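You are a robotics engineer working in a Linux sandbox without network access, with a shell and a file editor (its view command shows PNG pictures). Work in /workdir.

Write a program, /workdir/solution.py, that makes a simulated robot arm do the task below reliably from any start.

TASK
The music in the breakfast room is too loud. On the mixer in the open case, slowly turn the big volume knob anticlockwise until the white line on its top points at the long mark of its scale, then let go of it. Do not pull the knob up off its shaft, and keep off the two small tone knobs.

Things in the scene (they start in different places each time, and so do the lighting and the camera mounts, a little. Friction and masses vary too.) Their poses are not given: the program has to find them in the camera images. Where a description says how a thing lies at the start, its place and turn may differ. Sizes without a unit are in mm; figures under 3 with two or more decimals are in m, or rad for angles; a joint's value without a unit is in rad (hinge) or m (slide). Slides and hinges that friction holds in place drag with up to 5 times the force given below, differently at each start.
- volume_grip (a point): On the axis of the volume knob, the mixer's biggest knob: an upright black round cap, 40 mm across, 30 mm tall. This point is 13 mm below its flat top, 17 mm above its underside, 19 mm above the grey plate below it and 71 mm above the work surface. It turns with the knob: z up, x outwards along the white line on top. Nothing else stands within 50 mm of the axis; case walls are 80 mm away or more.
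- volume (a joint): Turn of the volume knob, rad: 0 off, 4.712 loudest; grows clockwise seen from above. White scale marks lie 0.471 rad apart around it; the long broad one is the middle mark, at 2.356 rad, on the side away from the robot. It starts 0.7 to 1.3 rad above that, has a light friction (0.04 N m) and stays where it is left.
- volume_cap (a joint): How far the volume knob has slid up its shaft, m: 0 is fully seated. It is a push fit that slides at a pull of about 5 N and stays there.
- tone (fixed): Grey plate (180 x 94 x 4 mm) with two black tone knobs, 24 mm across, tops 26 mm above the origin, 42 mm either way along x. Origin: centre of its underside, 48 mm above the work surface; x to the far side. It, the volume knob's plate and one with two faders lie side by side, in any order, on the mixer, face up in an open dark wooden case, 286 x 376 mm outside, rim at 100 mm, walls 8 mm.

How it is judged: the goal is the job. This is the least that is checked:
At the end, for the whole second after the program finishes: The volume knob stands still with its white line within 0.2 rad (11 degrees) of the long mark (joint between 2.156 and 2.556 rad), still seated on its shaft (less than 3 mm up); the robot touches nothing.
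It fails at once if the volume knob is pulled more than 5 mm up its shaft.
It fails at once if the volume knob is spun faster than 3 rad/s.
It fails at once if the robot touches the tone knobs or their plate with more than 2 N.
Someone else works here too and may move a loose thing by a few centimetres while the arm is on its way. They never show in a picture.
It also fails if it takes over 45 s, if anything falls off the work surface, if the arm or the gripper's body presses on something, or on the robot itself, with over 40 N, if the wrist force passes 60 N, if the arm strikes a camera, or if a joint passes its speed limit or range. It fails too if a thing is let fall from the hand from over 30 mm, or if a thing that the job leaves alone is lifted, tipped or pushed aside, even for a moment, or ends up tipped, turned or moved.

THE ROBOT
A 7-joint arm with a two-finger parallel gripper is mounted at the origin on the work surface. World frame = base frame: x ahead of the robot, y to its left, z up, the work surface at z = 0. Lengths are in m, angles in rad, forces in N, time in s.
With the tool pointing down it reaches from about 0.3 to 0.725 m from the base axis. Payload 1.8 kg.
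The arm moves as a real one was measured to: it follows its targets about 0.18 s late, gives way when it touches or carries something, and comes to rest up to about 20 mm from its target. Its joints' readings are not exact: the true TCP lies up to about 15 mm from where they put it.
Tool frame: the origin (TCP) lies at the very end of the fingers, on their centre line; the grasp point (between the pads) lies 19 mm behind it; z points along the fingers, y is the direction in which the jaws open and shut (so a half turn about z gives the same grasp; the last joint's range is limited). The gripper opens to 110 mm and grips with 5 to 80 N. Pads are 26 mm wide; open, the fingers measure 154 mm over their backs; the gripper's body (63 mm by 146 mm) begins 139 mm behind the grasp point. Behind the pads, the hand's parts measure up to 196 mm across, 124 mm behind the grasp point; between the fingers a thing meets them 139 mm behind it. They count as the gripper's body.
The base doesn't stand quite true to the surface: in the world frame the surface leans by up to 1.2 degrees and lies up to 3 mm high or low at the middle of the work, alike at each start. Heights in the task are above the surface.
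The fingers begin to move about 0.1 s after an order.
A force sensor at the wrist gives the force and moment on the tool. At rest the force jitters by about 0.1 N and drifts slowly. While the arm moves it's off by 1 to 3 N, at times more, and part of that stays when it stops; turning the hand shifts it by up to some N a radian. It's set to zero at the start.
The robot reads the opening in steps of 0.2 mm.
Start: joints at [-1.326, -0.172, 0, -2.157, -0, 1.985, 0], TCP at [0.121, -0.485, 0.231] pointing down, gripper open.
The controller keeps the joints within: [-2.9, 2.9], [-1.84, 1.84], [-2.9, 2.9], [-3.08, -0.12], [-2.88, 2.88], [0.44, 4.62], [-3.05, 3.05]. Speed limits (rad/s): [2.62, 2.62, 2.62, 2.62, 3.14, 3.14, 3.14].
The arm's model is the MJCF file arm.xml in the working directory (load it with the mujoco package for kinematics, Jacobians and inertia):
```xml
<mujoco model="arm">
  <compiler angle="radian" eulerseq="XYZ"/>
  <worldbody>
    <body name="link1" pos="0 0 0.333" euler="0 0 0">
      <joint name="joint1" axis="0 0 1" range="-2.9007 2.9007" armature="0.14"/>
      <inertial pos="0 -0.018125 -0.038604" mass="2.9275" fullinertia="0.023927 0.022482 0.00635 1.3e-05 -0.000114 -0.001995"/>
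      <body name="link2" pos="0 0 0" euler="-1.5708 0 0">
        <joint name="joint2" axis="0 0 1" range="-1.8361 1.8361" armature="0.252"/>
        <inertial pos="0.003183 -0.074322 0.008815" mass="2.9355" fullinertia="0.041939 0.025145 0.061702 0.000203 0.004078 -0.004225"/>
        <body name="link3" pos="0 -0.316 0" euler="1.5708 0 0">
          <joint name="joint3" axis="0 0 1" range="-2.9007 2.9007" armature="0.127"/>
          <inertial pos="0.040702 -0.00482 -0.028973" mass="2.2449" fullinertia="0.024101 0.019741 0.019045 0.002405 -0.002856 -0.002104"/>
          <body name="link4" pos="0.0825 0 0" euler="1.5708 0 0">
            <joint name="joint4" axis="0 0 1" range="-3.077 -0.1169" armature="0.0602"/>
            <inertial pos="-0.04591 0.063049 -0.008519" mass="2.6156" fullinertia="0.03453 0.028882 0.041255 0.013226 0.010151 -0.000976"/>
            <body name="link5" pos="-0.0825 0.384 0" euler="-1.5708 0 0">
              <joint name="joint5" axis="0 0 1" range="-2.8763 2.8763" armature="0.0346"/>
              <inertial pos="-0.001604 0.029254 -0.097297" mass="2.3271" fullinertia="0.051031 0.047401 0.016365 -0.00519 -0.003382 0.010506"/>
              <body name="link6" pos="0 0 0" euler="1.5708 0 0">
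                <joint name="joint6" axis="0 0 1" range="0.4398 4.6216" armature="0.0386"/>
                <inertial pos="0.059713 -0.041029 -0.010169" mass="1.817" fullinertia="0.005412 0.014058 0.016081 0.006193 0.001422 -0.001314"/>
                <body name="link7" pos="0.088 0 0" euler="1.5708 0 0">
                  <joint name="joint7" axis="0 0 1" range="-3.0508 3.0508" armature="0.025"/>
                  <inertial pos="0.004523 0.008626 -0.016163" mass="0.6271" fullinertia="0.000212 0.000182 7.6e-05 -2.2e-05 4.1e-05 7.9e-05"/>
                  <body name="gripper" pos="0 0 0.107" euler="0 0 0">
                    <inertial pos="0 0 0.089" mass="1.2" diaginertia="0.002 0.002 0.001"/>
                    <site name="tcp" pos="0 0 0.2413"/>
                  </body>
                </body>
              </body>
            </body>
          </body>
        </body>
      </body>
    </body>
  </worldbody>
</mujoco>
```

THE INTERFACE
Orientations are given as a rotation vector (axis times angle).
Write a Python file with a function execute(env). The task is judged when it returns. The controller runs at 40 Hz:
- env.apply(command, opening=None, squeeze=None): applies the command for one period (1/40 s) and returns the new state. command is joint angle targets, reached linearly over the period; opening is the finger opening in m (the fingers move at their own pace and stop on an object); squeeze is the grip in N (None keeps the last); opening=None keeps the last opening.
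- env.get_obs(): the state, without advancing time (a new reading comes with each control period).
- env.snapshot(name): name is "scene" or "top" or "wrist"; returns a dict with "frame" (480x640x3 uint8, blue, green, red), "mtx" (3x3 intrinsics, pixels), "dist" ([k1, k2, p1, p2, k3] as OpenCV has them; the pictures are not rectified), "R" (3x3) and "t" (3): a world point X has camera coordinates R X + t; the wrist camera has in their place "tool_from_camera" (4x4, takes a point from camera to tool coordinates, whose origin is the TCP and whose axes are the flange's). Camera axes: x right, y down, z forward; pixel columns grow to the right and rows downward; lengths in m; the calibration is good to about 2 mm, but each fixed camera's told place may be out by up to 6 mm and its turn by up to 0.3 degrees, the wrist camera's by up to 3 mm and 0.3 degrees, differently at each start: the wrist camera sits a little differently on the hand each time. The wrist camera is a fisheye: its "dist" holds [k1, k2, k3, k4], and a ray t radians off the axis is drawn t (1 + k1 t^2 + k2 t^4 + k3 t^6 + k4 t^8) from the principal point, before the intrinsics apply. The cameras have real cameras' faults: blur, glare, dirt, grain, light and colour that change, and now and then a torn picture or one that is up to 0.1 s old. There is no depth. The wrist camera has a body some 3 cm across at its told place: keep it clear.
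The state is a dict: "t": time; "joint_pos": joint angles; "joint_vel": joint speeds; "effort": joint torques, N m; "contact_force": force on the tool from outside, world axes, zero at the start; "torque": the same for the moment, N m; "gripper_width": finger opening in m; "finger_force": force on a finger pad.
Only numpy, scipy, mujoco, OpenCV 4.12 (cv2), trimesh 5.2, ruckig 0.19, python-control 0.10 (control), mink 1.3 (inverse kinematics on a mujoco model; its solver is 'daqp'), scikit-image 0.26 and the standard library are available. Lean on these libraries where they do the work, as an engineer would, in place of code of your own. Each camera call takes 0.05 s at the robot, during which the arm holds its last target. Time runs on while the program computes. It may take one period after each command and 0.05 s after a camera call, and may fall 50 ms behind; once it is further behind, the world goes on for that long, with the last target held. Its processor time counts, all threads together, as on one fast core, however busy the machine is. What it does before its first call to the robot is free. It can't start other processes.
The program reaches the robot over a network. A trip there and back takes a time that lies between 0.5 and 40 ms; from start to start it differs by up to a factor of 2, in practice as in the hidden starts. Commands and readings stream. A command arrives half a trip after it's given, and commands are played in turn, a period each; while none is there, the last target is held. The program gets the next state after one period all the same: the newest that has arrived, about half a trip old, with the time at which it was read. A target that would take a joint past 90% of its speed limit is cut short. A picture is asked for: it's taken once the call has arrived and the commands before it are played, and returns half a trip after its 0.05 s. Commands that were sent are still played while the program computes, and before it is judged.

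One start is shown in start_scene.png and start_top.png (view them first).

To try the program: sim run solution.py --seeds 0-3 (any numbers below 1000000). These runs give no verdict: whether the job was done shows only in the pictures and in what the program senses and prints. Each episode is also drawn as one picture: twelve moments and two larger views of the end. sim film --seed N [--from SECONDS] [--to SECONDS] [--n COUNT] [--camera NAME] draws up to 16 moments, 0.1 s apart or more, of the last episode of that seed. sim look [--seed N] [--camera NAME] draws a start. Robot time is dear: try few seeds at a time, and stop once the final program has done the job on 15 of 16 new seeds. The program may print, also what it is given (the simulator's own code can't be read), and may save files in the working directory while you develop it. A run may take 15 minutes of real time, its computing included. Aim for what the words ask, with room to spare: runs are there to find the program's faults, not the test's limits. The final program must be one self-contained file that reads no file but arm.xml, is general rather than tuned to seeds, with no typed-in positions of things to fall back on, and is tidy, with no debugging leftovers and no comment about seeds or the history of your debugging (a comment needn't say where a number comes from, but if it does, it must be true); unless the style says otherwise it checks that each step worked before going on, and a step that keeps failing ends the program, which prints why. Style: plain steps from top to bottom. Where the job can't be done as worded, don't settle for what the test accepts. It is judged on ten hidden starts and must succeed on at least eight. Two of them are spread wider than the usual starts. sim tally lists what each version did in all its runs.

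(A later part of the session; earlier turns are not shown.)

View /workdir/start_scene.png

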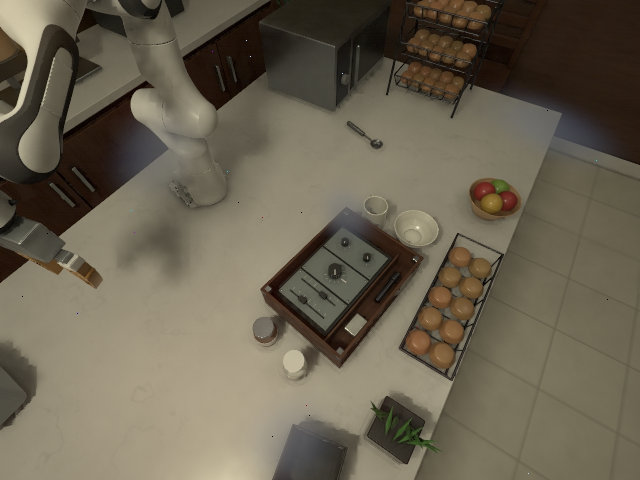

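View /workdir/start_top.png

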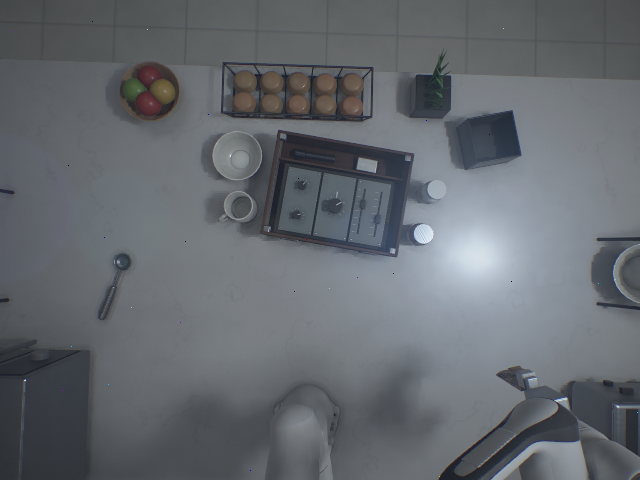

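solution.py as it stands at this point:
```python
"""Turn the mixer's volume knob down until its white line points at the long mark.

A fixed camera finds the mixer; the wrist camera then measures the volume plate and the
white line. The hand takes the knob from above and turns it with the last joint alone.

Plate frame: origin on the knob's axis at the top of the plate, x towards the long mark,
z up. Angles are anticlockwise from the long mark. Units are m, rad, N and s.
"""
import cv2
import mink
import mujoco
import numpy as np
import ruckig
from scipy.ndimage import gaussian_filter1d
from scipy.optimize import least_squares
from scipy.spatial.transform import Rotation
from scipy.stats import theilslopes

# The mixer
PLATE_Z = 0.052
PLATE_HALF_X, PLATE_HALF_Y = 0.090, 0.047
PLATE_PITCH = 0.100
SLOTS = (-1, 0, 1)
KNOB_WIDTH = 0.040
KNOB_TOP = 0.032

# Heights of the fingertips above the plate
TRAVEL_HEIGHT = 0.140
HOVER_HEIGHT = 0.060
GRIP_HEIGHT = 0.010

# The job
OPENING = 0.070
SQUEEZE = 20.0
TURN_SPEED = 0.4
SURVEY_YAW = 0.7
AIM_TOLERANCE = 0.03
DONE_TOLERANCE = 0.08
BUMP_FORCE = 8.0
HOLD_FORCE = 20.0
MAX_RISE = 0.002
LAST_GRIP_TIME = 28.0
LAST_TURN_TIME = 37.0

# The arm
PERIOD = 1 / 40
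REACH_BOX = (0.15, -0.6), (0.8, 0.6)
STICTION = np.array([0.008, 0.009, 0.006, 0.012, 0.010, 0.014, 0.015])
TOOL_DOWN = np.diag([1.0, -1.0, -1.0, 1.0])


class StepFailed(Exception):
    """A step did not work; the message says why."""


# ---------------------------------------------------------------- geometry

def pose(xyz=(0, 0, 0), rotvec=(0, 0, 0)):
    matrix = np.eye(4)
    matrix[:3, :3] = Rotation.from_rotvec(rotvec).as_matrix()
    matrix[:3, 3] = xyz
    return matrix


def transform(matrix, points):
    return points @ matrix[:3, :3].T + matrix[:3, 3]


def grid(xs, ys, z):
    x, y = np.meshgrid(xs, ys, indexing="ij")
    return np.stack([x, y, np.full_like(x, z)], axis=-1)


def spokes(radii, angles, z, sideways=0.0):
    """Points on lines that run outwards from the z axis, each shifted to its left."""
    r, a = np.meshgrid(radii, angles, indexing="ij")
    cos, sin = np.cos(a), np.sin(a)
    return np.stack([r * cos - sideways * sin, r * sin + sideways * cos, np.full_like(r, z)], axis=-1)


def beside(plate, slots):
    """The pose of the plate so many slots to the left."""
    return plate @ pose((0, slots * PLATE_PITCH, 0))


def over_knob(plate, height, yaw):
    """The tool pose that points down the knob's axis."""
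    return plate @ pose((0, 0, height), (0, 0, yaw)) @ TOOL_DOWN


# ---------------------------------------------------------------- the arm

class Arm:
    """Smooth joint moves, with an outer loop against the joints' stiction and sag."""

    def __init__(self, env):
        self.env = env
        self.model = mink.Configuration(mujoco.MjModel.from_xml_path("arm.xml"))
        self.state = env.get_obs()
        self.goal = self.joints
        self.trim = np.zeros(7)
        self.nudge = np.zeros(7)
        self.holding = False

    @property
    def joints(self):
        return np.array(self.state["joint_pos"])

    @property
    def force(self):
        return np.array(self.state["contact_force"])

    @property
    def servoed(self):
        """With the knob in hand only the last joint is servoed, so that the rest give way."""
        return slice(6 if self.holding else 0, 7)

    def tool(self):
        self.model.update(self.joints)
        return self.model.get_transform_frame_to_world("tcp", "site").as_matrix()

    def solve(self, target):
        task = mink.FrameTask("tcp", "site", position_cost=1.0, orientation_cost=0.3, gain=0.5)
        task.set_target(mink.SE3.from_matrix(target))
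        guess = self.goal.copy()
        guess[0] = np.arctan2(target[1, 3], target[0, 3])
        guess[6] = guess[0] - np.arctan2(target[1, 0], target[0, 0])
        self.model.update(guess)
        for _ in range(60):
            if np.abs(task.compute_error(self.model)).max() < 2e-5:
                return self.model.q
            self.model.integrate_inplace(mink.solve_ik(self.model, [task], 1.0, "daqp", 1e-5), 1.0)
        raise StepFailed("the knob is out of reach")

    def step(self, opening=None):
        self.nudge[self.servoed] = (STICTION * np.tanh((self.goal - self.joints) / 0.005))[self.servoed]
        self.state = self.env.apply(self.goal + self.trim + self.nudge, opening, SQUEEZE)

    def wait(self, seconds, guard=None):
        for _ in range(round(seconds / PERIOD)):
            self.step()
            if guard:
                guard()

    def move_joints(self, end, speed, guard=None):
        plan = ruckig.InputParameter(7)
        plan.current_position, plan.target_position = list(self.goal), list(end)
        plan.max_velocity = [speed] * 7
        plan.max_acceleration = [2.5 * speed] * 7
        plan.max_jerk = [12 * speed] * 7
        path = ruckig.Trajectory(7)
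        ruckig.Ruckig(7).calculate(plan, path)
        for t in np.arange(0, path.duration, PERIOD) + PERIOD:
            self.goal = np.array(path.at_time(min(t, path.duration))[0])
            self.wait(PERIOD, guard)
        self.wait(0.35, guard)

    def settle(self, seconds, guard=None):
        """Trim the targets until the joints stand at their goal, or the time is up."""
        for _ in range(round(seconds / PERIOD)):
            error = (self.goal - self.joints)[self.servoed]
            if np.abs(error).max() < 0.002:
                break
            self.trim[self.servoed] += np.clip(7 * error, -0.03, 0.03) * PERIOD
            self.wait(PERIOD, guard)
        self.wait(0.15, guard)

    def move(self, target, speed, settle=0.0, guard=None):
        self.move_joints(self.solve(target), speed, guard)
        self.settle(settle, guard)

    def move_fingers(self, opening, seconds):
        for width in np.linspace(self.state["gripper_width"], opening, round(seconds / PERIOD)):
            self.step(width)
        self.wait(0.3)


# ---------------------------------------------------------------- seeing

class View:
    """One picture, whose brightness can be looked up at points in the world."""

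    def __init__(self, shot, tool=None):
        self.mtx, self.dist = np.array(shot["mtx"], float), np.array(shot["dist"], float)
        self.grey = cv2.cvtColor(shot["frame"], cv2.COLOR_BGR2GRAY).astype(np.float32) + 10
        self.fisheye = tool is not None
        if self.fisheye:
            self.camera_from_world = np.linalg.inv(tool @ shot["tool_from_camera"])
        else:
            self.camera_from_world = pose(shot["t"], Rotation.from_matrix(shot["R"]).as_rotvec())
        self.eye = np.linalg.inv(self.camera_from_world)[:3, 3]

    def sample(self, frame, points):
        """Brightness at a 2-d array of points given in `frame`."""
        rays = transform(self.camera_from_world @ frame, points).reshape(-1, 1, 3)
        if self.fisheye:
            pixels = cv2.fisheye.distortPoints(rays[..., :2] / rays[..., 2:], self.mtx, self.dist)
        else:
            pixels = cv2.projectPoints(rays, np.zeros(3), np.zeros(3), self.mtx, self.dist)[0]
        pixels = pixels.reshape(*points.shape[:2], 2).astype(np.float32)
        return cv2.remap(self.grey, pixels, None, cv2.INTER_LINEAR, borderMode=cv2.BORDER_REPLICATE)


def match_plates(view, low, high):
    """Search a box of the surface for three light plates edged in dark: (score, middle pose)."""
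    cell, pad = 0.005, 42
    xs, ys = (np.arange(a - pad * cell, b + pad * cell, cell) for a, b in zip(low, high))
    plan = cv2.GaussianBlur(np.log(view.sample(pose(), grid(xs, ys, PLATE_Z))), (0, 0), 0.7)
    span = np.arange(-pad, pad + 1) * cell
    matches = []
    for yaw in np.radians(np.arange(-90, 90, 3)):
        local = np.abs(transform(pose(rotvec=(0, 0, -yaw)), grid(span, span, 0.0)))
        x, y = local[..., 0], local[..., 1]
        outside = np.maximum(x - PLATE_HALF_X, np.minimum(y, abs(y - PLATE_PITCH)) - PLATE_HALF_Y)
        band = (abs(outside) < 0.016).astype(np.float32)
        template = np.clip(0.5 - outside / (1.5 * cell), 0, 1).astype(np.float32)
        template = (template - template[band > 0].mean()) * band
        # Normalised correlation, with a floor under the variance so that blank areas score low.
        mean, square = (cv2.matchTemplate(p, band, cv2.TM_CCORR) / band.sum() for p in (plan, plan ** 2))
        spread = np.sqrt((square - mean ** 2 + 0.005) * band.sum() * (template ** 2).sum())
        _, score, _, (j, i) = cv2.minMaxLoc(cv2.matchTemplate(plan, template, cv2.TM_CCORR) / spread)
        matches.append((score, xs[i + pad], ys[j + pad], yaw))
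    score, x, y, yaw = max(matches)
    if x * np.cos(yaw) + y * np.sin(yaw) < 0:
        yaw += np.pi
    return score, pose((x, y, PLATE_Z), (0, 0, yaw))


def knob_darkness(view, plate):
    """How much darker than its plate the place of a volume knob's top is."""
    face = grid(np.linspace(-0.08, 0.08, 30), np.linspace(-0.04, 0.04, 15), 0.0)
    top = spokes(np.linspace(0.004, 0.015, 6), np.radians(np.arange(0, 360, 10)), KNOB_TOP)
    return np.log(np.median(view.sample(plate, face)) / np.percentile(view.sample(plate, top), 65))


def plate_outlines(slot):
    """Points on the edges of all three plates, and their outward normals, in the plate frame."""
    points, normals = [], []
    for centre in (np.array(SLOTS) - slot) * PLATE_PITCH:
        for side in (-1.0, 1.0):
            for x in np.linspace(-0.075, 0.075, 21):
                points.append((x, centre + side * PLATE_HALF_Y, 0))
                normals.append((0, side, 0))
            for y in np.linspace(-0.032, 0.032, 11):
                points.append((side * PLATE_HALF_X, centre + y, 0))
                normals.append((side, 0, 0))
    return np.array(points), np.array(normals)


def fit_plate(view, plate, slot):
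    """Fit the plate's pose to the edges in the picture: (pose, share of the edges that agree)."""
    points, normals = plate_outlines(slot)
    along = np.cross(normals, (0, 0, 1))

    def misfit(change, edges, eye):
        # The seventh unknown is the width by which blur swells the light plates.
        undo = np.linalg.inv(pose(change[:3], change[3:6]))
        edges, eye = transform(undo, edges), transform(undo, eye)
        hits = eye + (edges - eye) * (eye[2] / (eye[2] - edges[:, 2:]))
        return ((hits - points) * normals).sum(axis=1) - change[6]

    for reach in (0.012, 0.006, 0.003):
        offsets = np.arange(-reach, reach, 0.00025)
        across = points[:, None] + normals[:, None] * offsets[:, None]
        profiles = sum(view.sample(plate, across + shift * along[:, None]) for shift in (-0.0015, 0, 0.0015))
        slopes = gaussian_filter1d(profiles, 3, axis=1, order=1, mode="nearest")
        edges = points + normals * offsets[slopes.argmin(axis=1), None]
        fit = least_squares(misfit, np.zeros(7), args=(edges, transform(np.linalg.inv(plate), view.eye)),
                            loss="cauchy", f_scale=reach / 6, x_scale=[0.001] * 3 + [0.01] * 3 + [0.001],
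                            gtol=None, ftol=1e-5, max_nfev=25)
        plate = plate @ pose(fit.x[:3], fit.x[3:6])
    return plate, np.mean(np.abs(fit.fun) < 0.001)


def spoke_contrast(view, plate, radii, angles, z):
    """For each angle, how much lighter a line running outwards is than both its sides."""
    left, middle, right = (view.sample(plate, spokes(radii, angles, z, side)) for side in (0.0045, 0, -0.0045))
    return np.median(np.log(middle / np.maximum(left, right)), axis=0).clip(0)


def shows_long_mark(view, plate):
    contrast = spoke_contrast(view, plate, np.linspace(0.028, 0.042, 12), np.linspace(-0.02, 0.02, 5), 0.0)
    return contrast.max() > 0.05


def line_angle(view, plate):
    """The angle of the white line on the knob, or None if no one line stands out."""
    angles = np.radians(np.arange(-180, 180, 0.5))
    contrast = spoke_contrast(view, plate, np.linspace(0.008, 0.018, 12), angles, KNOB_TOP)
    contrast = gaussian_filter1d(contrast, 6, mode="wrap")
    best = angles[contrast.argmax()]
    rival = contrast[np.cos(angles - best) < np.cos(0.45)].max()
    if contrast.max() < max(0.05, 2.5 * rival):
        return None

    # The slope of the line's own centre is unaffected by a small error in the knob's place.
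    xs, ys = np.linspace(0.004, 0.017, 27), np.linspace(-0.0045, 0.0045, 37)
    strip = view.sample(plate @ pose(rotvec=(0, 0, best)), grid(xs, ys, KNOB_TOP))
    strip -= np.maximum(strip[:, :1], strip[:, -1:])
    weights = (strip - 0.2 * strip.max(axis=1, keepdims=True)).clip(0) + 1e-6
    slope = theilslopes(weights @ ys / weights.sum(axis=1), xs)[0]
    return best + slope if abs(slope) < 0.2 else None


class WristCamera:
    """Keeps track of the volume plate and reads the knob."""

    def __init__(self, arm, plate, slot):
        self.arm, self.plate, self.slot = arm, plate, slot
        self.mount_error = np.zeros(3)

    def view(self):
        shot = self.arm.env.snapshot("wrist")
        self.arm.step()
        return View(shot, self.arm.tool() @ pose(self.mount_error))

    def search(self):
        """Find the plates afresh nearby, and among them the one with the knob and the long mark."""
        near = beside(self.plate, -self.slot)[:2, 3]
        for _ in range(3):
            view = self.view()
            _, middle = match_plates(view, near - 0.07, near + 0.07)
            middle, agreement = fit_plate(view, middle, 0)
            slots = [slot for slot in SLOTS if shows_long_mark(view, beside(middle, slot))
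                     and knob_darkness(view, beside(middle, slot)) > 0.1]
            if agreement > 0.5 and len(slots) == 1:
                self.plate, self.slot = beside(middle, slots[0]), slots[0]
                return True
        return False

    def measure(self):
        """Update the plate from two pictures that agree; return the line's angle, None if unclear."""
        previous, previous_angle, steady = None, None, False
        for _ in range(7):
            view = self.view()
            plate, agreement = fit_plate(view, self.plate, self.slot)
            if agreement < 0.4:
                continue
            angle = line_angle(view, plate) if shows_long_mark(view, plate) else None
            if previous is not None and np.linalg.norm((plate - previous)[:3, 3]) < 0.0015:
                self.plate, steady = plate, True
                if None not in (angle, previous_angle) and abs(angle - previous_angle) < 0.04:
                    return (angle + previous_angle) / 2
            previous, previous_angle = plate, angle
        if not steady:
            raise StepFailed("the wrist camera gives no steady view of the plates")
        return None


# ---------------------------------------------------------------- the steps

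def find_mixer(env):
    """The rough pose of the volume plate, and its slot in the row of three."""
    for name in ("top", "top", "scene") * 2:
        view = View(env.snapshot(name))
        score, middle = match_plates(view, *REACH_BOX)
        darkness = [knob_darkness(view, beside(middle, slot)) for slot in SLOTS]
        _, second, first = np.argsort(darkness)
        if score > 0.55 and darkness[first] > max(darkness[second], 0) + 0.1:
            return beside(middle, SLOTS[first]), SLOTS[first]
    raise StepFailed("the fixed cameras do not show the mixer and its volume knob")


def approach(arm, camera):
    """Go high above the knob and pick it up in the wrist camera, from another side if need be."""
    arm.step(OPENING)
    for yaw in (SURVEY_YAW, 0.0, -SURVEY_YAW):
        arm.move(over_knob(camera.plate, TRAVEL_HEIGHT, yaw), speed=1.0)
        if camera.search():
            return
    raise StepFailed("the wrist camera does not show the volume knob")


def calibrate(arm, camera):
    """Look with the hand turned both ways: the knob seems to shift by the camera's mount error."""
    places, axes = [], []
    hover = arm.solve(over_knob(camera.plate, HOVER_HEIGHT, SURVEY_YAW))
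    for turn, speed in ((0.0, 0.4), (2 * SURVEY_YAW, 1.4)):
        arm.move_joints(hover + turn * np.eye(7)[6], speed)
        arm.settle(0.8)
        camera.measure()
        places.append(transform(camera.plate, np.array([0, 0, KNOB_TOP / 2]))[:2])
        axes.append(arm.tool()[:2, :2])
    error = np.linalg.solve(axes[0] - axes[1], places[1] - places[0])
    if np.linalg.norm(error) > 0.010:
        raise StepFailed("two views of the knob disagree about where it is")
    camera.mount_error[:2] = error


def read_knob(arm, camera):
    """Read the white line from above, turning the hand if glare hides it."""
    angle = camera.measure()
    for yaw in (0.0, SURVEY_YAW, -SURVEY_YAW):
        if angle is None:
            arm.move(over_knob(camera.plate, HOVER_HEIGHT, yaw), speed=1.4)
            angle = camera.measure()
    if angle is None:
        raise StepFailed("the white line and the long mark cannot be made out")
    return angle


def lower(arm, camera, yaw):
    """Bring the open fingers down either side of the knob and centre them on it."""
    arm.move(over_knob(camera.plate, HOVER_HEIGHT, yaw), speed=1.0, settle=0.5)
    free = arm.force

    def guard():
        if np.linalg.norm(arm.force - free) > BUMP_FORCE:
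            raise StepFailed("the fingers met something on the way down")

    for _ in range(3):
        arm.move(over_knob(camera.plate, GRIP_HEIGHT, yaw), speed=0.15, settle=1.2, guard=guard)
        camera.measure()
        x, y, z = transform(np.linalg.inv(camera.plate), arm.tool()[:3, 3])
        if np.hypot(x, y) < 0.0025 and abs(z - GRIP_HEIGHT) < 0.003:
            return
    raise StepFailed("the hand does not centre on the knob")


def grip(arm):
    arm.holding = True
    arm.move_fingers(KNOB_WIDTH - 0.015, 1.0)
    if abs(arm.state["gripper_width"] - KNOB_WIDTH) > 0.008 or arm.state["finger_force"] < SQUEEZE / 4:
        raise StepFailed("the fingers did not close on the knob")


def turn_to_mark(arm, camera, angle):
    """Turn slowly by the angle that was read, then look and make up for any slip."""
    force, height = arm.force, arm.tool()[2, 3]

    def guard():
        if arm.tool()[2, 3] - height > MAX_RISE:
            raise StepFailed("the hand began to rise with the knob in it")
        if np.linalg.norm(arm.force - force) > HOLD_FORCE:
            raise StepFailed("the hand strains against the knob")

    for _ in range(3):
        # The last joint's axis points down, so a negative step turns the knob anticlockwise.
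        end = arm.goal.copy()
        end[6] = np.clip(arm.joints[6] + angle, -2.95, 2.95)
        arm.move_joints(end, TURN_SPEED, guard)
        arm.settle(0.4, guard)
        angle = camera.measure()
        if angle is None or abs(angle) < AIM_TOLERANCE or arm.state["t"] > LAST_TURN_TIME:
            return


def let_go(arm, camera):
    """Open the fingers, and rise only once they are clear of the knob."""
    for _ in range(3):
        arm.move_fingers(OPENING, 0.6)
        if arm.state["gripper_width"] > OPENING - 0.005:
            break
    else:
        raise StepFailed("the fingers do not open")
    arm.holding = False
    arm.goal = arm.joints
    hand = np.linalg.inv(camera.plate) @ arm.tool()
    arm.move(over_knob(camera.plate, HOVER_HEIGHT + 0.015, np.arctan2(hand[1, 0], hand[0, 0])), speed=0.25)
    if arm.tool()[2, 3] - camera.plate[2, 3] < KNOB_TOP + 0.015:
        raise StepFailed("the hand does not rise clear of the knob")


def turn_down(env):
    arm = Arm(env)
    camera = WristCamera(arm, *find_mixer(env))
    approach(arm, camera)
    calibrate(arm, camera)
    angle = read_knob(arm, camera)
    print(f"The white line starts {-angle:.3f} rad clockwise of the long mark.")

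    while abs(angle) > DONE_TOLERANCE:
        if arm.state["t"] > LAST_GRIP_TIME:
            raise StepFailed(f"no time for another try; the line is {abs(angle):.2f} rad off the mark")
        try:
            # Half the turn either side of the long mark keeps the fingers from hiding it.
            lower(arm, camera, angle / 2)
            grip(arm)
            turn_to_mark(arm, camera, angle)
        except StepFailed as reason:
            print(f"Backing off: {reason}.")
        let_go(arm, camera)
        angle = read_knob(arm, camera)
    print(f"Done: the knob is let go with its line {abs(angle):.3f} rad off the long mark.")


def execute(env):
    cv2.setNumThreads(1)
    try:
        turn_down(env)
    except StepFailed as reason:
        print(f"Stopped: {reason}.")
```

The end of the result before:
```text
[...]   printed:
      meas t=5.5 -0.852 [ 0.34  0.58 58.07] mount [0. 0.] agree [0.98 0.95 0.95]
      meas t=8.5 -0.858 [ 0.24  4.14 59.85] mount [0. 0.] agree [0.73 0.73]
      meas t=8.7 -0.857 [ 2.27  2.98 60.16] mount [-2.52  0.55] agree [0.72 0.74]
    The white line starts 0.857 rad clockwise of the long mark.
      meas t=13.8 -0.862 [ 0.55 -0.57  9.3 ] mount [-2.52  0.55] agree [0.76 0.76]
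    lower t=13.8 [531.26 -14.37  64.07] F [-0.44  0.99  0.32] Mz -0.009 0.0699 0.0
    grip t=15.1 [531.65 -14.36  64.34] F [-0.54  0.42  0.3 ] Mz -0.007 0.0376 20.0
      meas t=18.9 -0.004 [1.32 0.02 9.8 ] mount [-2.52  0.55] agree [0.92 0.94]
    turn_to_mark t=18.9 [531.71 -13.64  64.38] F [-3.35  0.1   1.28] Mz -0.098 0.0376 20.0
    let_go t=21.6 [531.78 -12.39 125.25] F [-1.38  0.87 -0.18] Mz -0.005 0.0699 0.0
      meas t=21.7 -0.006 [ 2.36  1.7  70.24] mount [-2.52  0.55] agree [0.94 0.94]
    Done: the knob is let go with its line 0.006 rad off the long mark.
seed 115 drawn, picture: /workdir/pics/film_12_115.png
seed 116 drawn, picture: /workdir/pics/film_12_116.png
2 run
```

```bash
cd /workdir; cat > an.py <<'E'
from solution import *
import pickle,glob
np.set_printoptions(precision=2,suppress=True,linewidth=220)
class E:
    def get_obs(s): return dict(joint_pos=np.zeros(7))
a=Arm(E());R=[]
for f in sorted(glob.glob('d/run*')):
    L,SH=pickle.load(open(f,'rb'));P=SH[-3][1];H=[]
    for l in L: a.state=l[3];H.append(transform(np.linalg.inv(P),a.tool()[:3,3]))
    H=np.array(H)*1e3;hold=np.array([l[2] for l in L]);F=np.array([l[3]['contact_force'] for l in L]);V=np.array([l[3]['joint_vel'][6] for l in L])
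    low=H[:,2]<36;Fz=F[hold,2]-F[hold,2][0]
    print(f,'lat max %.1f zmin %.1f rise %.2f Fz %.1f..%.1f v7 %.2f travel zmin %.0f'%(np.hypot(*H[low,:2].T).max(),H[:,2].min(),(H[hold,2]-H[hold,2][0]).max(),Fz.min(),Fz.max(),abs(V[hold]).max(),H[np.hypot(*H[:,:2].T)>30,2].min()))
    d,p,k=SH[-1];v=View.__new__(View);v.__dict__=dict(d,grey=d['grey'].astype('f4')+10)
    g=-np.linspace(-.055,.055,260);b=cv2.cvtColor((v.sample(p,grid(g,g,KNOB_TOP))-10).astype('u1'),8);cv2.circle(b,(130,130),47,(0,0,255));R.append(b)
cv2.imwrite('m.png',np.hstack(R))
E
python an.py
```

View /workdir/m.png

```text
d/run_464_-86.pkl lat max 15.1 zmin 9.2 rise 0.05 Fz -0.8..5.8 v7 0.40 travel zmin 148
d/run_466_-53.pkl lat max 12.7 zmin 9.2 rise 0.04 Fz -0.6..2.3 v7 0.40 travel zmin 139
d/run_476_158.pkl lat max 10.5 zmin 9.1 rise 0.07 Fz -2.1..0.7 v7 0.40 travel zmin 140
d/run_511_86.pkl lat max 13.8 zmin 9.4 rise 0.30 Fz -0.9..2.0 v7 0.40 travel zmin 142
d/run_526_10.pkl lat max 5.4 zmin 6.6 rise 0.05 Fz -1.5..0.9 v7 0.40 travel zmin 140
d/run_530_-36.pkl lat max 12.0 zmin 9.9 rise 0.10 Fz -1.2..1.2 v7 0.40 travel zmin 140
d/run_626_29.pkl lat max 16.0 zmin 9.8 rise 0.05 Fz -1.4..1.3 v7 0.40 travel zmin 139
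```

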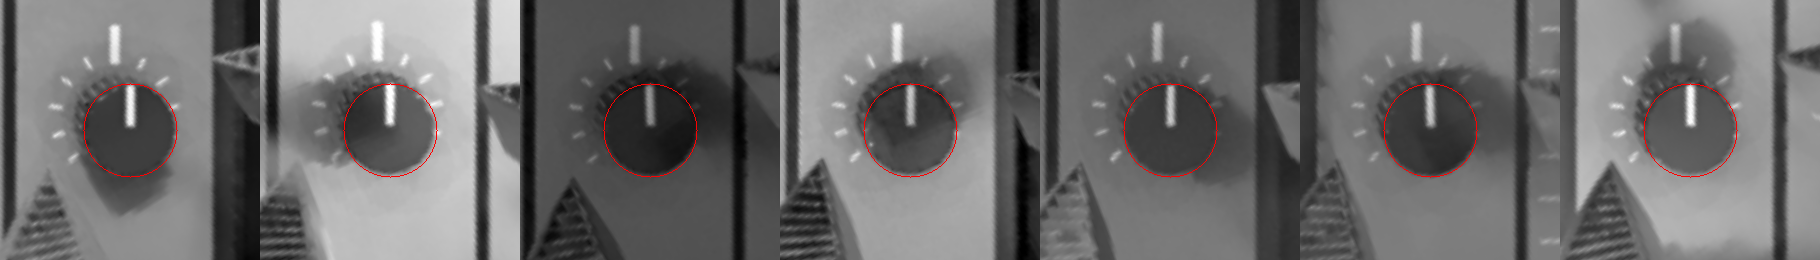

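```bash
cd /workdir; cat > an2.py <<'E'
from solution import *
import pickle,glob,sys
np.set_printoptions(precision=1,suppress=True,linewidth=220)
class E:
    def get_obs(s): return dict(joint_pos=np.zeros(7))
a=Arm(E())
for f in sys.argv[1:]:
    L,SH=pickle.load(open(f,'rb'));P=np.linalg.inv(SH[-3][1]);print(f)
    for l in L[::4]:
        t=l[3]['t']
        if 10.9<t<13.6 or 20.3<t<22.2:
            a.state=l[3];h=transform(P,a.tool()[:3,3])*1e3;a.state=dict(joint_pos=l[0]);g=transform(P,a.tool()[:3,3])*1e3
            print(round(t,1),h,g,(l[0]-l[3]['joint_pos'])[[0,1,3,5]]*1e3)
E
python an2.py d/run_626_29.pkl d/run_464_-86.pkl
```

```text
d/run_626_29.pkl
10.9 [-1.3  0.8 59.6] [-0.8 -0.  54.8] [-0.5  6.5 -3.8 11.2]
11.0 [-4.   0.6 56.8] [-1.4 -0.1 49.7] [-0.5 13.6 -0.6 17.6]
11.1 [-7.2  0.5 52.6] [-0.9 -0.1 44.4] [-0.4 21.5  6.9 22.7]
11.2 [-6.9  0.4 49.7] [ 0.3 -0.  39.2] [-0.4 28.  10.4 24.8]
11.3 [-3.   0.6 48.7] [ 1.7  0.  34.2] [-0.3 32.4  7.3 25.9]
11.4 [ 0.1  0.7 46.6] [ 3.   0.1 29.1] [-0.3 35.3  4.1 28.2]
11.5 [ 1.8  0.7 42.4] [ 3.9  0.1 24. ] [-0.3 35.9  2.8 28.6]
11.6 [ 1.8  0.7 36. ] [ 3.7  0.1 18.6] [-0.2 34.8  4.4 25.2]
11.7 [ 1.4  0.6 29. ] [ 2.6  0.  13.9] [-0.2 31.6  6.3 18.1]
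11.8 [ 1.5  0.5 23.2] [ 1.3 -0.  10.9] [-0.2 25.6  6.  10.4]
11.9 [ 1.4  0.5 19.1] [ 0.9 -0.  10.1] [-0.1 19.2  5.6  4.9]
12.0 [ 0.8  0.5 16.5] [ 0.9 -0.  10.1] [-0.1 14.8  5.7  3.2]
12.1 [ 0.3  0.5 15.5] [ 0.9 -0.  10.1] [-0.1 13.3  5.9  3.2]
12.2 [ 0.2  0.4 15.4] [ 0.9 -0.  10.1] [-0.1 13.3  6.1  3.2]
12.3 [ 0.2  0.4 15.4] [ 0.9 -0.  10.1] [-0.1 13.3  6.   3.2]
12.4 [ 0.2  0.5 15.4] [ 0.9 -0.  10.1] [-0.1 13.3  6.1  3.2]
12.5 [ 0.2  0.4 15.4] [ 0.9 -0.  10.1] [-0.1 13.3  6.   3.2]
12.6 [ 0.4  0.5 15.5] [ 0.9 -0.  10.1] [-0.1 13.3  6.   2.7]
12.7 [ 1.   0.5 15.6] [ 0.9 -0.  10.1] [-0.1 13.2  6.1  0.9]
12.8 [ 1.2  0.5 15.4] [ 0.9 -0.  10.1] [-0.1 12.8  6.1 -0.1]
12.9 [ 0.9  0.5 14.7] [ 0.9 -0.  10.1] [-0.1 11.7  6.1 -0.1]
13.0 [ 0.4  0.3 13.7] [ 0.9 -0.  10.1] [-0.1 10.1  6.  -0.1]
13.1 [ 0.1  0.1 12.8] [ 0.9 -0.  10.1] [-0.1  8.5  6.  -0.2]
13.2 [-0.  -0.2 12. ] [ 0.9 -0.  10.1] [-0.1  7.1  6.  -1.1]
13.3 [-0.2 -0.2 11.3] [ 0.9 -0.  10.1] [-0.1  5.9  6.  -1.5]
13.4 [-0.5 -0.2 10.7] [ 0.9 -0.  10.1] [-0.1  5.   6.  -1.5]
13.5 [-0.5 -0.3 10.2] [ 0.9 -0.  10.1] [-0.1  3.7  5.5 -1.6]
20.4 [ 0.8 -0.4  9.9] [ 0.9 -0.  10.1] [ 0.2  0.6  1.7 -1.8]
20.5 [ 0.8 -0.4  9.9] [ 0.9 -0.  10.1] [ 0.2  0.6  1.7 -1.9]
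20.6 [ 0.8 -0.4  9.9] [ 0.9 -0.  10.1] [ 0.2  0.6  1.7 -1.9]
20.7 [ 0.8 -0.4  9.9] [ 1.1 -0.4 10.4] [-0.  -0.5  0.5 -0.5]
20.8 [ 0.8 -0.4  9.9] [ 2.6 -0.3 13.6] [ 0.  -4.   3.7 -4. ]
20.9 [ 1.9 -0.4 10.7] [ 4.6 -0.2 20.2] [ -0.  -12.3   7.  -13.1]
21.0 [ 6.7 -0.1 14.5] [ 5.1 -0.1 28. ] [ -0.  -23.3   3.6 -28.5]
21.1 [13.2  0.1 20.7] [ 3.7 -0.1 35.6] [ -0.1 -32.5  -2.  -49.3]
21.2 [15.9  0.3 27. ] [ 1.2 -0.2 42.9] [ -0.  -37.4  -3.  -65.5]
21.3 [12.1  0.2 31.9] [-1.3 -0.2 50.3] [ -0.  -38.6   1.5 -68.8]
21.4 [ 8.5  0.1 37.7] [-2.8 -0.2 58. ] [ -0.1 -38.5   5.5 -67.7]
21.5 [ 8.5  0.2 46.8] [-2.5 -0.1 65.8] [ -0.1 -37.1   3.2 -61.8]
21.6 [ 9.8  0.3 57.5] [-1.1 -0.  72. ] [ -0.1 -31.6  -1.4 -50.2]
21.7 [10.1  0.4 66.5] [-0.1  0.  74.7] [ -0.1 -21.6  -4.  -37.3]
21.8 [ 8.2  0.3 71.3] [-0.  0. 75.] [ -0.1 -12.6  -3.9 -26.1]
21.9 [ 6.9  0.3 72.2] [-0.  0. 75.] [ -0.1 -10.4  -3.9 -20.9]
22.0 [ 6.4  0.3 72.1] [-0.  0. 75.] [ -0.1 -10.4  -3.9 -19.3]
22.1 [ 6.2  0.3 72. ] [-0.  0. 75.] [ -0.1 -10.4  -3.9 -18.8]
22.2 [ 6.2  0.2 72. ] [-0.  0. 75.] [ -0.1 -10.4  -3.9 -18.7]
d/run_464_-86.pkl
11.0 [ 3.8 -1.9 49.2] [ 2.1 -1.1 33.2] [-0.3 37.5  2.8 17.2]
11.1 [ 5.1 -2.5 45.3] [ 3.1 -1.5 28.8] [-0.2 37.7  1.2 19.5]
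11.2 [ 4.7 -2.4 39.4] [ 3.9 -1.9 24.3] [-0.1 36.3  3.  19.7]
11.3 [ 4.2 -2.3 33. ] [ 4.1 -2.1 19.7] [-0.  34.3  5.8 16. ]
11.4 [ 5.4 -3.  28.2] [ 3.3 -1.7 15.3] [ 0.  31.7  5.   9.3]
11.5 [ 6.8 -3.7 24.7] [ 2.1 -1.2 11.9] [ 0.1 27.9  2.   3.2]
11.6 [ 6.  -3.4 20.9] [ 1.2 -0.7 10.2] [ 0.2 22.3  1.2  0.1]
11.7 [ 2.3 -1.9 16.3] [ 1.1 -0.6 10. ] [ 0.3 16.7  4.9  0.2]
11.8 [-0.4 -0.7 13. ] [ 1.1 -0.6 10. ] [ 0.3 12.7  8.2  0.2]
11.9 [-0.4 -0.7 12.6] [ 1.1 -0.6 10. ] [ 0.3 11.7  8.2 -0.7]
12.0 [-0.  -0.8 12.7] [ 1.1 -0.6 10. ] [ 0.2 11.7  8.2 -1.8]
12.1 [-0.  -0.9 12.7] [ 1.1 -0.6 10. ] [ 0.3 11.7  8.2 -1.8]
12.2 [-0.  -0.8 12.7] [ 1.1 -0.6 10. ] [ 0.3 11.8  8.2 -1.8]
12.3 [-0.1 -0.9 12.7] [ 1.1 -0.6 10. ] [ 0.3 11.7  8.2 -1.8]
12.4 [-0.  -0.8 12.7] [ 1.1 -0.6 10. ] [ 0.2 11.7  8.2 -1.8]
12.5 [-0.  -0.8 12.7] [ 1.1 -0.6 10. ] [ 0.3 11.7  8.2 -1.8]
12.6 [-0.1 -0.8 12.7] [ 1.1 -0.6 10. ] [ 0.3 11.7  8.2 -1.8]
12.7 [-0.1 -0.8 12.6] [ 1.1 -0.6 10. ] [ 0.3 11.5  8.2 -1.8]
12.8 [-0.2 -0.4 12.2] [ 1.1 -0.6 10. ] [ 0.2 10.7  8.2 -1.8]
12.9 [-0.3 -0.2 11.7] [ 1.1 -0.6 10. ] [ 0.2  9.4  7.9 -1.8]
13.0 [-0.1 -0.3 11.2] [ 1.1 -0.6 10. ] [ 0.3  7.3  6.6 -1.8]
13.1 [ 0.4 -0.5 10.8] [ 1.1 -0.6 10. ] [ 0.3  4.8  4.4 -1.8]
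13.2 [ 0.9 -0.8 10.3] [ 1.1 -0.6 10. ] [ 0.3  2.   2.2 -1.8]
13.3 [ 1.1 -0.9  9.7] [ 1.1 -0.6 10. ] [ 0.3 -0.3  0.7 -1.8]
13.4 [ 0.9 -0.8  9.2] [ 1.1 -0.6 10. ] [ 0.3 -1.4  0.5 -1.8]
20.3 [1.2 0.3 9.2] [1.2 0.3 9.2] [-0. -0. -0.  0.]
20.4 [1.2 0.4 9.2] [ 1.6 -0.  10. ] [-0.1 -1.   1.  -0.9]
20.5 [1.3 0.5 9.2] [ 3.3 -0.9 13.4] [-0.3 -5.7  4.6 -5.7]
20.6 [ 3.1 -0.3 10.5] [ 5.1 -1.7 19.5] [ -0.3 -15.9   6.2 -16.3]
20.7 [ 8.1 -2.5 14.3] [ 5.6 -2.  26.6] [ -0.5 -29.1   1.9 -33.3]
20.8 [13.4 -4.8 19.2] [ 4.4 -1.5 33.5] [ -0.6 -41.   -3.3 -53.4]
20.9 [13.4 -4.7 23.7] [ 2.4 -0.5 40.3] [ -0.7 -47.9  -4.4 -62.5]
21.0 [ 9.  -2.5 27.4] [ 0.1  0.5 47. ] [ -0.8 -50.5   0.  -63.9]
21.1 [ 5.7 -0.8 32.7] [-1.9  1.4 53.9] [ -0.9 -50.7   3.9 -65. ]
21.2 [ 5.8 -0.6 41.2] [-2.7  1.7 61.1] [ -0.9 -49.3   1.9 -62.1]
21.3 [ 7.  -1.  51.4] [-2.2  1.4 67.9] [ -0.6 -45.1  -3.3 -51.7]
21.4 [ 6.4 -0.7 59.8] [-0.8  0.6 72.9] [ -0.4 -36.3  -4.  -37.6]
21.5 [ 4.2  0.4 65. ] [-0.   0.1 74.8] [ -0.4 -25.6  -1.8 -24.2]
21.6 [ 4.   0.6 68.4] [-0.  0. 75.] [ -0.5 -17.9  -1.6 -18.5]
21.7 [ 4.5  0.4 70.2] [-0.  0. 75.] [ -0.5 -14.2  -1.6 -17.8]
21.8 [ 4.6  0.3 70.5] [-0.  0. 75.] [ -0.4 -13.6  -1.6 -17.8]
21.9 [ 4.6  0.3 70.5] [-0.  0. 75.] [ -0.4 -13.6  -1.6 -17.7]
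22.0 [ 4.6  0.3 70.5] [-0.  0. 75.] [ -0.4 -13.6  -1.6 -17.7]
22.2 [ 4.6  0.3 70.5] [-0.  0. 75.] [ -0.4 -13.6  -1.6 -17.6]
```

```bash
cd /workdir; python - <<'E'
import pickle,glob,numpy as np
from scipy.ndimage import gaussian_filter1d as G
np.set_printoptions(precision=3,suppress=True,linewidth=200)
for f in sorted(glob.glob('d/run*')):
    L,_=pickle.load(open(f,'rb'))
    u=np.array([l[0]+l[1] for l in L]);q=np.array([l[3]['joint_pos'] for l in L]);v=np.array([l[3]['joint_vel'] for l in L]);a=G(v,2,axis=0,order=1)*40
    C=[]
    for j in (0,1,3,5,6):
        m=abs(v[:,j])>.015
        C.append(np.linalg.lstsq(np.c_[v[m,j],np.sign(v[m,j]),a[m,j],np.ones(m.sum())],(u-q)[m,j])[0])
    C=np.array(C);print('lag',C[:,0],'fric',C[:,1],'acc',C[:,2])
E
```

```text
lag [0.165 0.124 0.036 0.164 0.19 ] fric [0.005 0.016 0.018 0.028 0.02 ] acc [0.018 0.03  0.02  0.014 0.012]
lag [0.156 0.097 0.186 0.154 0.183] fric [0.007 0.021 0.013 0.029 0.02 ] acc [0.017 0.03  0.022 0.013 0.01 ]
lag [0.167 0.163 0.126 0.177 0.191] fric [0.008 0.009 0.012 0.025 0.021] acc [0.018 0.032 0.014 0.014 0.012]
lag [0.16  0.14  0.026 0.164 0.183] fric [0.004 0.012 0.016 0.026 0.018] acc [0.017 0.029 0.019 0.013 0.01 ]
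lag [0.166 0.216 0.303 0.212 0.182] fric [0.001 0.008 0.002 0.015 0.021] acc [0.018 0.032 0.019 0.013 0.01 ]
lag [0.162 0.121 0.184 0.196 0.177] fric [0.002 0.015 0.01  0.019 0.026] acc [0.017 0.032 0.015 0.012 0.011]
lag [0.171 0.226 0.242 0.195 0.185] fric [0.003 0.008 0.008 0.021 0.022] acc [0.019 0.03  0.022 0.014 0.012]
```

```bash
cd /workdir; python - <<'E'
s=open('solution.py').read()
def rep(a,b):
    global s
    assert s.count(a)==1,a
    s=s.replace(a,b)
rep("        path = ruckig.Trajectory(7)\n","        plan.synchronization = ruckig.Synchronization.Phase\n        path = ruckig.Trajectory(7)\n")
rep("OPENING = 0.070","OPENING = 0.078")
rep("TURN_SPEED = 0.4\n","TURN_SPEED = 0.4\nCREEP_SPEED = 0.08\n")
rep("speed=0.15,","CREEP_SPEED,")
rep("HOVER_HEIGHT + 0.015, np.arctan2(hand[1, 0], hand[0, 0])), speed=0.25)","HOVER_HEIGHT, np.arctan2(hand[1, 0], hand[0, 0])), CREEP_SPEED)")
rep("KNOB_TOP + 0.015","KNOB_TOP + 0.010")
open('solution.py','w').write(s)
E
mkdir -p d/old; mv d/run* d/old; cat solution.py dbg_tail.py > dbg.py && sim run dbg.py --seeds 135-136 | grep -v meas; sim run dbg.py --seeds 130 | grep -v meas; python an.py
```

```text
seed 135: ran (24.21 s, 0.21 s of it while the program computed)
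  peaks (forces smoothed over 0.04 s; joint_speed as a share of its limit): {'wrist_N': 2.23, 'joint_speed': 0.45}
  printed:
    The white line starts 0.759 rad clockwise of the long mark.
    lower t=14.3 [603.2  -52.5   62.59] F [ 0.21 -1.27 -0.53] Mz 0.003 0.0779 0.0
    grip t=15.6 [603.2  -52.47  62.59] F [ 0.15 -1.25 -0.21] Mz -0.002 0.0376 20.0
    turn_to_mark t=19.2 [603.21 -52.41  62.59] F [ 0.19 -1.69  0.26] Mz -0.013 0.0376 20.0
    let_go t=22.8 [608.71 -50.58 107.6 ] F [ 0.49 -0.99  0.13] Mz 0.003 0.0779 0.0
    Done: the knob is let go with its line 0.008 rad off the long mark.
seed 136: ran (25.29 s, 0.19 s of it while the program computed)
  peaks (forces smoothed over 0.04 s; joint_speed as a share of its limit): {'wrist_N': 3.18, 'joint_speed': 0.45}
  printed:
    The white line starts 1.128 rad clockwise of the long mark.
    lower t=14.5 [612.84 121.06  65.07] F [ 0.38 -0.43  0.08] Mz 0.009 0.0779 0.0
    grip t=15.8 [612.82 121.07  65.  ] F [ 0.13 -0.29 -0.07] Mz 0.01 0.0376 20.0
    turn_to_mark t=20.3 [612.73 121.83  64.99] F [ 0.4  -0.24  0.14] Mz -0.071 0.0376 20.0
    let_go t=23.8 [617.79 123.47 109.09] F [ 0.8  -0.39 -0.07] Mz -0.002 0.0779 0.0
    Done: the knob is let go with its line 0.019 rad off the long mark.
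seed 135 drawn, picture: /workdir/pics/film_14_135.png
seed 136 drawn, picture: /workdir/pics/film_14_136.png
2 run
seed 130: ran (25.36 s, 0.21 s of it while the program computed)
  peaks (forces smoothed over 0.04 s; joint_speed as a share of its limit): {'wrist_N': 3.04, 'joint_speed': 0.45}
  printed:
    The white line starts 0.807 rad clockwise of the long mark.
    lower t=15.0 [440.38  64.53  64.49] F [0.06 0.65 0.04] Mz 0.017 0.0779 0.0
    grip t=16.3 [440.    64.32  63.81] F [0.31 0.47 0.29] Mz 0.012 0.0376 20.0
    turn_to_mark t=20.0 [439.86  65.13  63.8 ] F [-2.39  1.03  2.08] Mz -0.016 0.0376 20.0
    let_go t=23.9 [443.73  68.1  106.9 ] F [ 0.1   1.19 -0.22] Mz 0.004 0.0779 0.0
    Done: the knob is let go with its line 0.005 rad off the long mark.
seed 130 drawn, picture: /workdir/pics/film_15_130.png
1 run
d/run_476_-34.pkl lat max 10.7 zmin 11.4 rise 0.00 Fz -1.4..2.3 v7 0.40 travel zmin 137
d/run_526_11.pkl lat max 11.2 zmin 9.4 rise 0.02 Fz -0.7..1.1 v7 0.40 travel zmin 138
d/run_627_26.pkl lat max 11.2 zmin 9.7 rise 0.03 Fz -1.3..1.0 v7 0.40 travel zmin 135
```

```bash
cd /workdir; sed -n '/^class WristCamera/,$p' solution.py; sim run solution.py --seeds 5000-5003; sim run solution.py --seeds 5004-5007
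```

```text
class WristCamera:
    """Keeps track of the volume plate and reads the knob."""

    def __init__(self, arm, plate, slot):
        self.arm, self.plate, self.slot = arm, plate, slot
        self.mount_error = np.zeros(3)

    def view(self):
        shot = self.arm.env.snapshot("wrist")
        self.arm.step()
        return View(shot, self.arm.tool() @ pose(self.mount_error))

    def search(self):
        """Find the plates afresh nearby, and among them the one with the knob and the long mark."""
        near = beside(self.plate, -self.slot)[:2, 3]
        for _ in range(3):
            view = self.view()
            _, middle = match_plates(view, near - 0.07, near + 0.07)
            middle, agreement = fit_plate(view, middle, 0)
            slots = [slot for slot in SLOTS if shows_long_mark(view, beside(middle, slot))
                     and knob_darkness(view, beside(middle, slot)) > 0.1]
            if agreement > 0.5 and len(slots) == 1:
                self.plate, self.slot = beside(middle, slots[0]), slots[0]
                return True
        return False

    def measure(self):
        """Update the plate from two pictures that agree; return the line's angle, None if unclear."""
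        previous, previous_angle, steady = None, None, False
        for _ in range(7):
            view = self.view()
            plate, agreement = fit_plate(view, self.plate, self.slot)
            if agreement < 0.4:
                continue
            angle = line_angle(view, plate) if shows_long_mark(view, plate) else None
            if previous is not None and np.linalg.norm((plate - previous)[:3, 3]) < 0.0015:
                self.plate, steady = plate, True
                if None not in (angle, previous_angle) and abs(angle - previous_angle) < 0.04:
                    return (angle + previous_angle) / 2
            previous, previous_angle = plate, angle
        if not steady:
            raise StepFailed("the wrist camera gives no steady view of the plates")
        return None


# ---------------------------------------------------------------- the steps

def find_mixer(env):
    """The rough pose of the volume plate, and its slot in the row of three."""
    for name in ("top", "top", "scene") * 2:
        view = View(env.snapshot(name))
        score, middle = match_plates(view, *REACH_BOX)
        darkness = [knob_darkness(view, beside(middle, slot)) for slot in SLOTS]
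        _, second, first = np.argsort(darkness)
        if score > 0.55 and darkness[first] > max(darkness[second], 0) + 0.1:
            return beside(middle, SLOTS[first]), SLOTS[first]
    raise StepFailed("the fixed cameras do not show the mixer and its volume knob")


def approach(arm, camera):
    """Go high above the knob and pick it up in the wrist camera, from another side if need be."""
    arm.step(OPENING)
    for yaw in (SURVEY_YAW, 0.0, -SURVEY_YAW):
        arm.move(over_knob(camera.plate, TRAVEL_HEIGHT, yaw), speed=1.0)
        if camera.search():
            return
    raise StepFailed("the wrist camera does not show the volume knob")


def calibrate(arm, camera):
    """Look with the hand turned both ways: the knob seems to shift by the camera's mount error."""
    places, axes = [], []
    hover = arm.solve(over_knob(camera.plate, HOVER_HEIGHT, SURVEY_YAW))
    for turn, speed in ((0.0, 0.4), (2 * SURVEY_YAW, 1.4)):
        arm.move_joints(hover + turn * np.eye(7)[6], speed)
        arm.settle(0.8)
        camera.measure()
        places.append(transform(camera.plate, np.array([0, 0, KNOB_TOP / 2]))[:2])
        axes.append(arm.tool()[:2, :2])
    error = np.linalg.solve(axes[0] - axes[1], places[1] - places[0])
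    if np.linalg.norm(error) > 0.010:
        raise StepFailed("two views of the knob disagree about where it is")
    camera.mount_error[:2] = error


def read_knob(arm, camera):
    """Read the white line from above, turning the hand if glare hides it."""
    angle = camera.measure()
    for yaw in (0.0, SURVEY_YAW, -SURVEY_YAW):
        if angle is None:
            arm.move(over_knob(camera.plate, HOVER_HEIGHT, yaw), speed=1.4)
            angle = camera.measure()
    if angle is None:
        raise StepFailed("the white line and the long mark cannot be made out")
    return angle


def lower(arm, camera, yaw):
    """Bring the open fingers down either side of the knob and centre them on it."""
    arm.move(over_knob(camera.plate, HOVER_HEIGHT, yaw), speed=1.0, settle=0.5)
    free = arm.force

    def guard():
        if np.linalg.norm(arm.force - free) > BUMP_FORCE:
            raise StepFailed("the fingers met something on the way down")

    for _ in range(3):
        arm.move(over_knob(camera.plate, GRIP_HEIGHT, yaw), CREEP_SPEED, settle=1.2, guard=guard)
        camera.measure()
        x, y, z = transform(np.linalg.inv(camera.plate), arm.tool()[:3, 3])
        if np.hypot(x, y) < 0.0025 and abs(z - GRIP_HEIGHT) < 0.003:
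            return
    raise StepFailed("the hand does not centre on the knob")


def grip(arm):
    arm.holding = True
    arm.move_fingers(KNOB_WIDTH - 0.015, 1.0)
    if abs(arm.state["gripper_width"] - KNOB_WIDTH) > 0.008 or arm.state["finger_force"] < SQUEEZE / 4:
        raise StepFailed("the fingers did not close on the knob")


def turn_to_mark(arm, camera, angle):
    """Turn slowly by the angle that was read, then look and make up for any slip."""
    force, height = arm.force, arm.tool()[2, 3]

    def guard():
        if arm.tool()[2, 3] - height > MAX_RISE:
            raise StepFailed("the hand began to rise with the knob in it")
        if np.linalg.norm(arm.force - force) > HOLD_FORCE:
            raise StepFailed("the hand strains against the knob")

    for _ in range(3):
        # The last joint's axis points down, so a negative step turns the knob anticlockwise.
        end = arm.goal.copy()
        end[6] = np.clip(arm.joints[6] + angle, -2.95, 2.95)
        arm.move_joints(end, TURN_SPEED, guard)
        arm.settle(0.4, guard)
        angle = camera.measure()
        if angle is None or abs(angle) < AIM_TOLERANCE or arm.state["t"] > LAST_TURN_TIME:
            return


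def let_go(arm, camera):
    """Open the fingers, and rise only once they are clear of the knob."""
    for _ in range(3):
        arm.move_fingers(OPENING, 0.6)
        if arm.state["gripper_width"] > OPENING - 0.005:
            break
    else:
        raise StepFailed("the fingers do not open")
    arm.holding = False
    arm.goal = arm.joints
    hand = np.linalg.inv(camera.plate) @ arm.tool()
    arm.move(over_knob(camera.plate, HOVER_HEIGHT, np.arctan2(hand[1, 0], hand[0, 0])), CREEP_SPEED)
    if arm.tool()[2, 3] - camera.plate[2, 3] < KNOB_TOP + 0.010:
        raise StepFailed("the hand does not rise clear of the knob")


def turn_down(env):
    arm = Arm(env)
    camera = WristCamera(arm, *find_mixer(env))
    approach(arm, camera)
    calibrate(arm, camera)
    angle = read_knob(arm, camera)
    print(f"The white line starts {-angle:.3f} rad clockwise of the long mark.")

    while abs(angle) > DONE_TOLERANCE:
        if arm.state["t"] > LAST_GRIP_TIME:
            raise StepFailed(f"no time for another try; the line is {abs(angle):.2f} rad off the mark")
        try:
            # Half the turn either side of the long mark keeps the fingers from hiding it.
            lower(arm, camera, angle / 2)
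            grip(arm)
            turn_to_mark(arm, camera, angle)
        except StepFailed as reason:
            print(f"Backing off: {reason}.")
        let_go(arm, camera)
        angle = read_knob(arm, camera)
    print(f"Done: the knob is let go with its line {abs(angle):.3f} rad off the long mark.")


def execute(env):
    cv2.setNumThreads(1)
    try:
        turn_down(env)
    except StepFailed as reason:
        print(f"Stopped: {reason}.")
seed 5000: ran (24.52 s, 0.23 s of it while the program computed)
  peaks (forces smoothed over 0.04 s; joint_speed as a share of its limit): {'wrist_N': 2.77, 'joint_speed': 0.45}
  printed:
    The white line starts 1.066 rad clockwise of the long mark.
    Done: the knob is let go with its line 0.010 rad off the long mark.
seed 5001: ran (24.62 s, 0.23 s of it while the program computed)
  peaks (forces smoothed over 0.04 s; joint_speed as a share of its limit): {'wrist_N': 3.23, 'joint_speed': 0.45}
  printed:
    The white line starts 0.974 rad clockwise of the long mark.
    Done: the knob is let go with its line 0.010 rad off the long mark.
seed 5002: ran (25.39 s, 0.24 s of it while the program computed)
  peaks (forces smoothed over 0.04 s; joint_speed as a share of its limit): {'wrist_N': 3.84, 'joint_speed': 0.45}
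  printed:
    The white line starts 0.810 rad clockwise of the long mark.
    Done: the knob is let go with its line 0.003 rad off the long mark.
seed 5003: ran (25.02 s, 0.23 s of it while the program computed)
  peaks (forces smoothed over 0.04 s; joint_speed as a share of its limit): {'wrist_N': 3.12, 'joint_speed': 0.45}
  printed:
    The white line starts 1.271 rad clockwise of the long mark.
    Done: the knob is let go with its line 0.011 rad off the long mark.
seed 5000 drawn, picture: /workdir/pics/film_19_5000.png
seed 5001 drawn, picture: /workdir/pics/film_19_5001.png
seed 5002 drawn, picture: /workdir/pics/film_19_5002.png
seed 5003 drawn, picture: /workdir/pics/film_19_5003.png
4 run
seed 5004: ran (24.07 s, 0.35 s of it while the program computed)
  peaks (forces smoothed over 0.04 s; joint_speed as a share of its limit): {'wrist_N': 2.94, 'joint_speed': 0.45}
  printed:
    The white line starts 0.856 rad clockwise of the long mark.
    Done: the knob is let go with its line 0.010 rad off the long mark.
seed 5005: ran (24.45 s, 0.25 s of it while the program computed)
  peaks (forces smoothed over 0.04 s; joint_speed as a share of its limit): {'wrist_N': 2.7, 'joint_speed': 0.45}
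  printed:
    The white line starts 0.713 rad clockwise of the long mark.
    Done: the knob is let go with its line 0.004 rad off the long mark.
seed 5006: ran (23.62 s, 0.24 s of it while the program computed)
  peaks (forces smoothed over 0.04 s; joint_speed as a share of its limit): {'wrist_N': 3.25, 'joint_speed': 0.45}
  printed:
    The white line starts 1.036 rad clockwise of the long mark.
    Done: the knob is let go with its line 0.012 rad off the long mark.
seed 5007: ran (31.7 s, 0.58 s of it while the program computed)
  peaks (forces smoothed over 0.04 s; joint_speed as a share of its limit): {'wrist_N': 3.49, 'joint_speed': 0.45}
  printed:
    The white line starts 1.046 rad clockwise of the long mark.
    Done: the knob is let go with its line 0.003 rad off the long mark.
seed 5004 drawn, picture: /workdir/pics/film_23_5004.png
seed 5005 drawn, picture: /workdir/pics/film_23_5005.png
seed 5006 drawn, picture: /workdir/pics/film_23_5006.png
seed 5007 drawn, picture: /workdir/pics/film_23_5007.png
4 run
```

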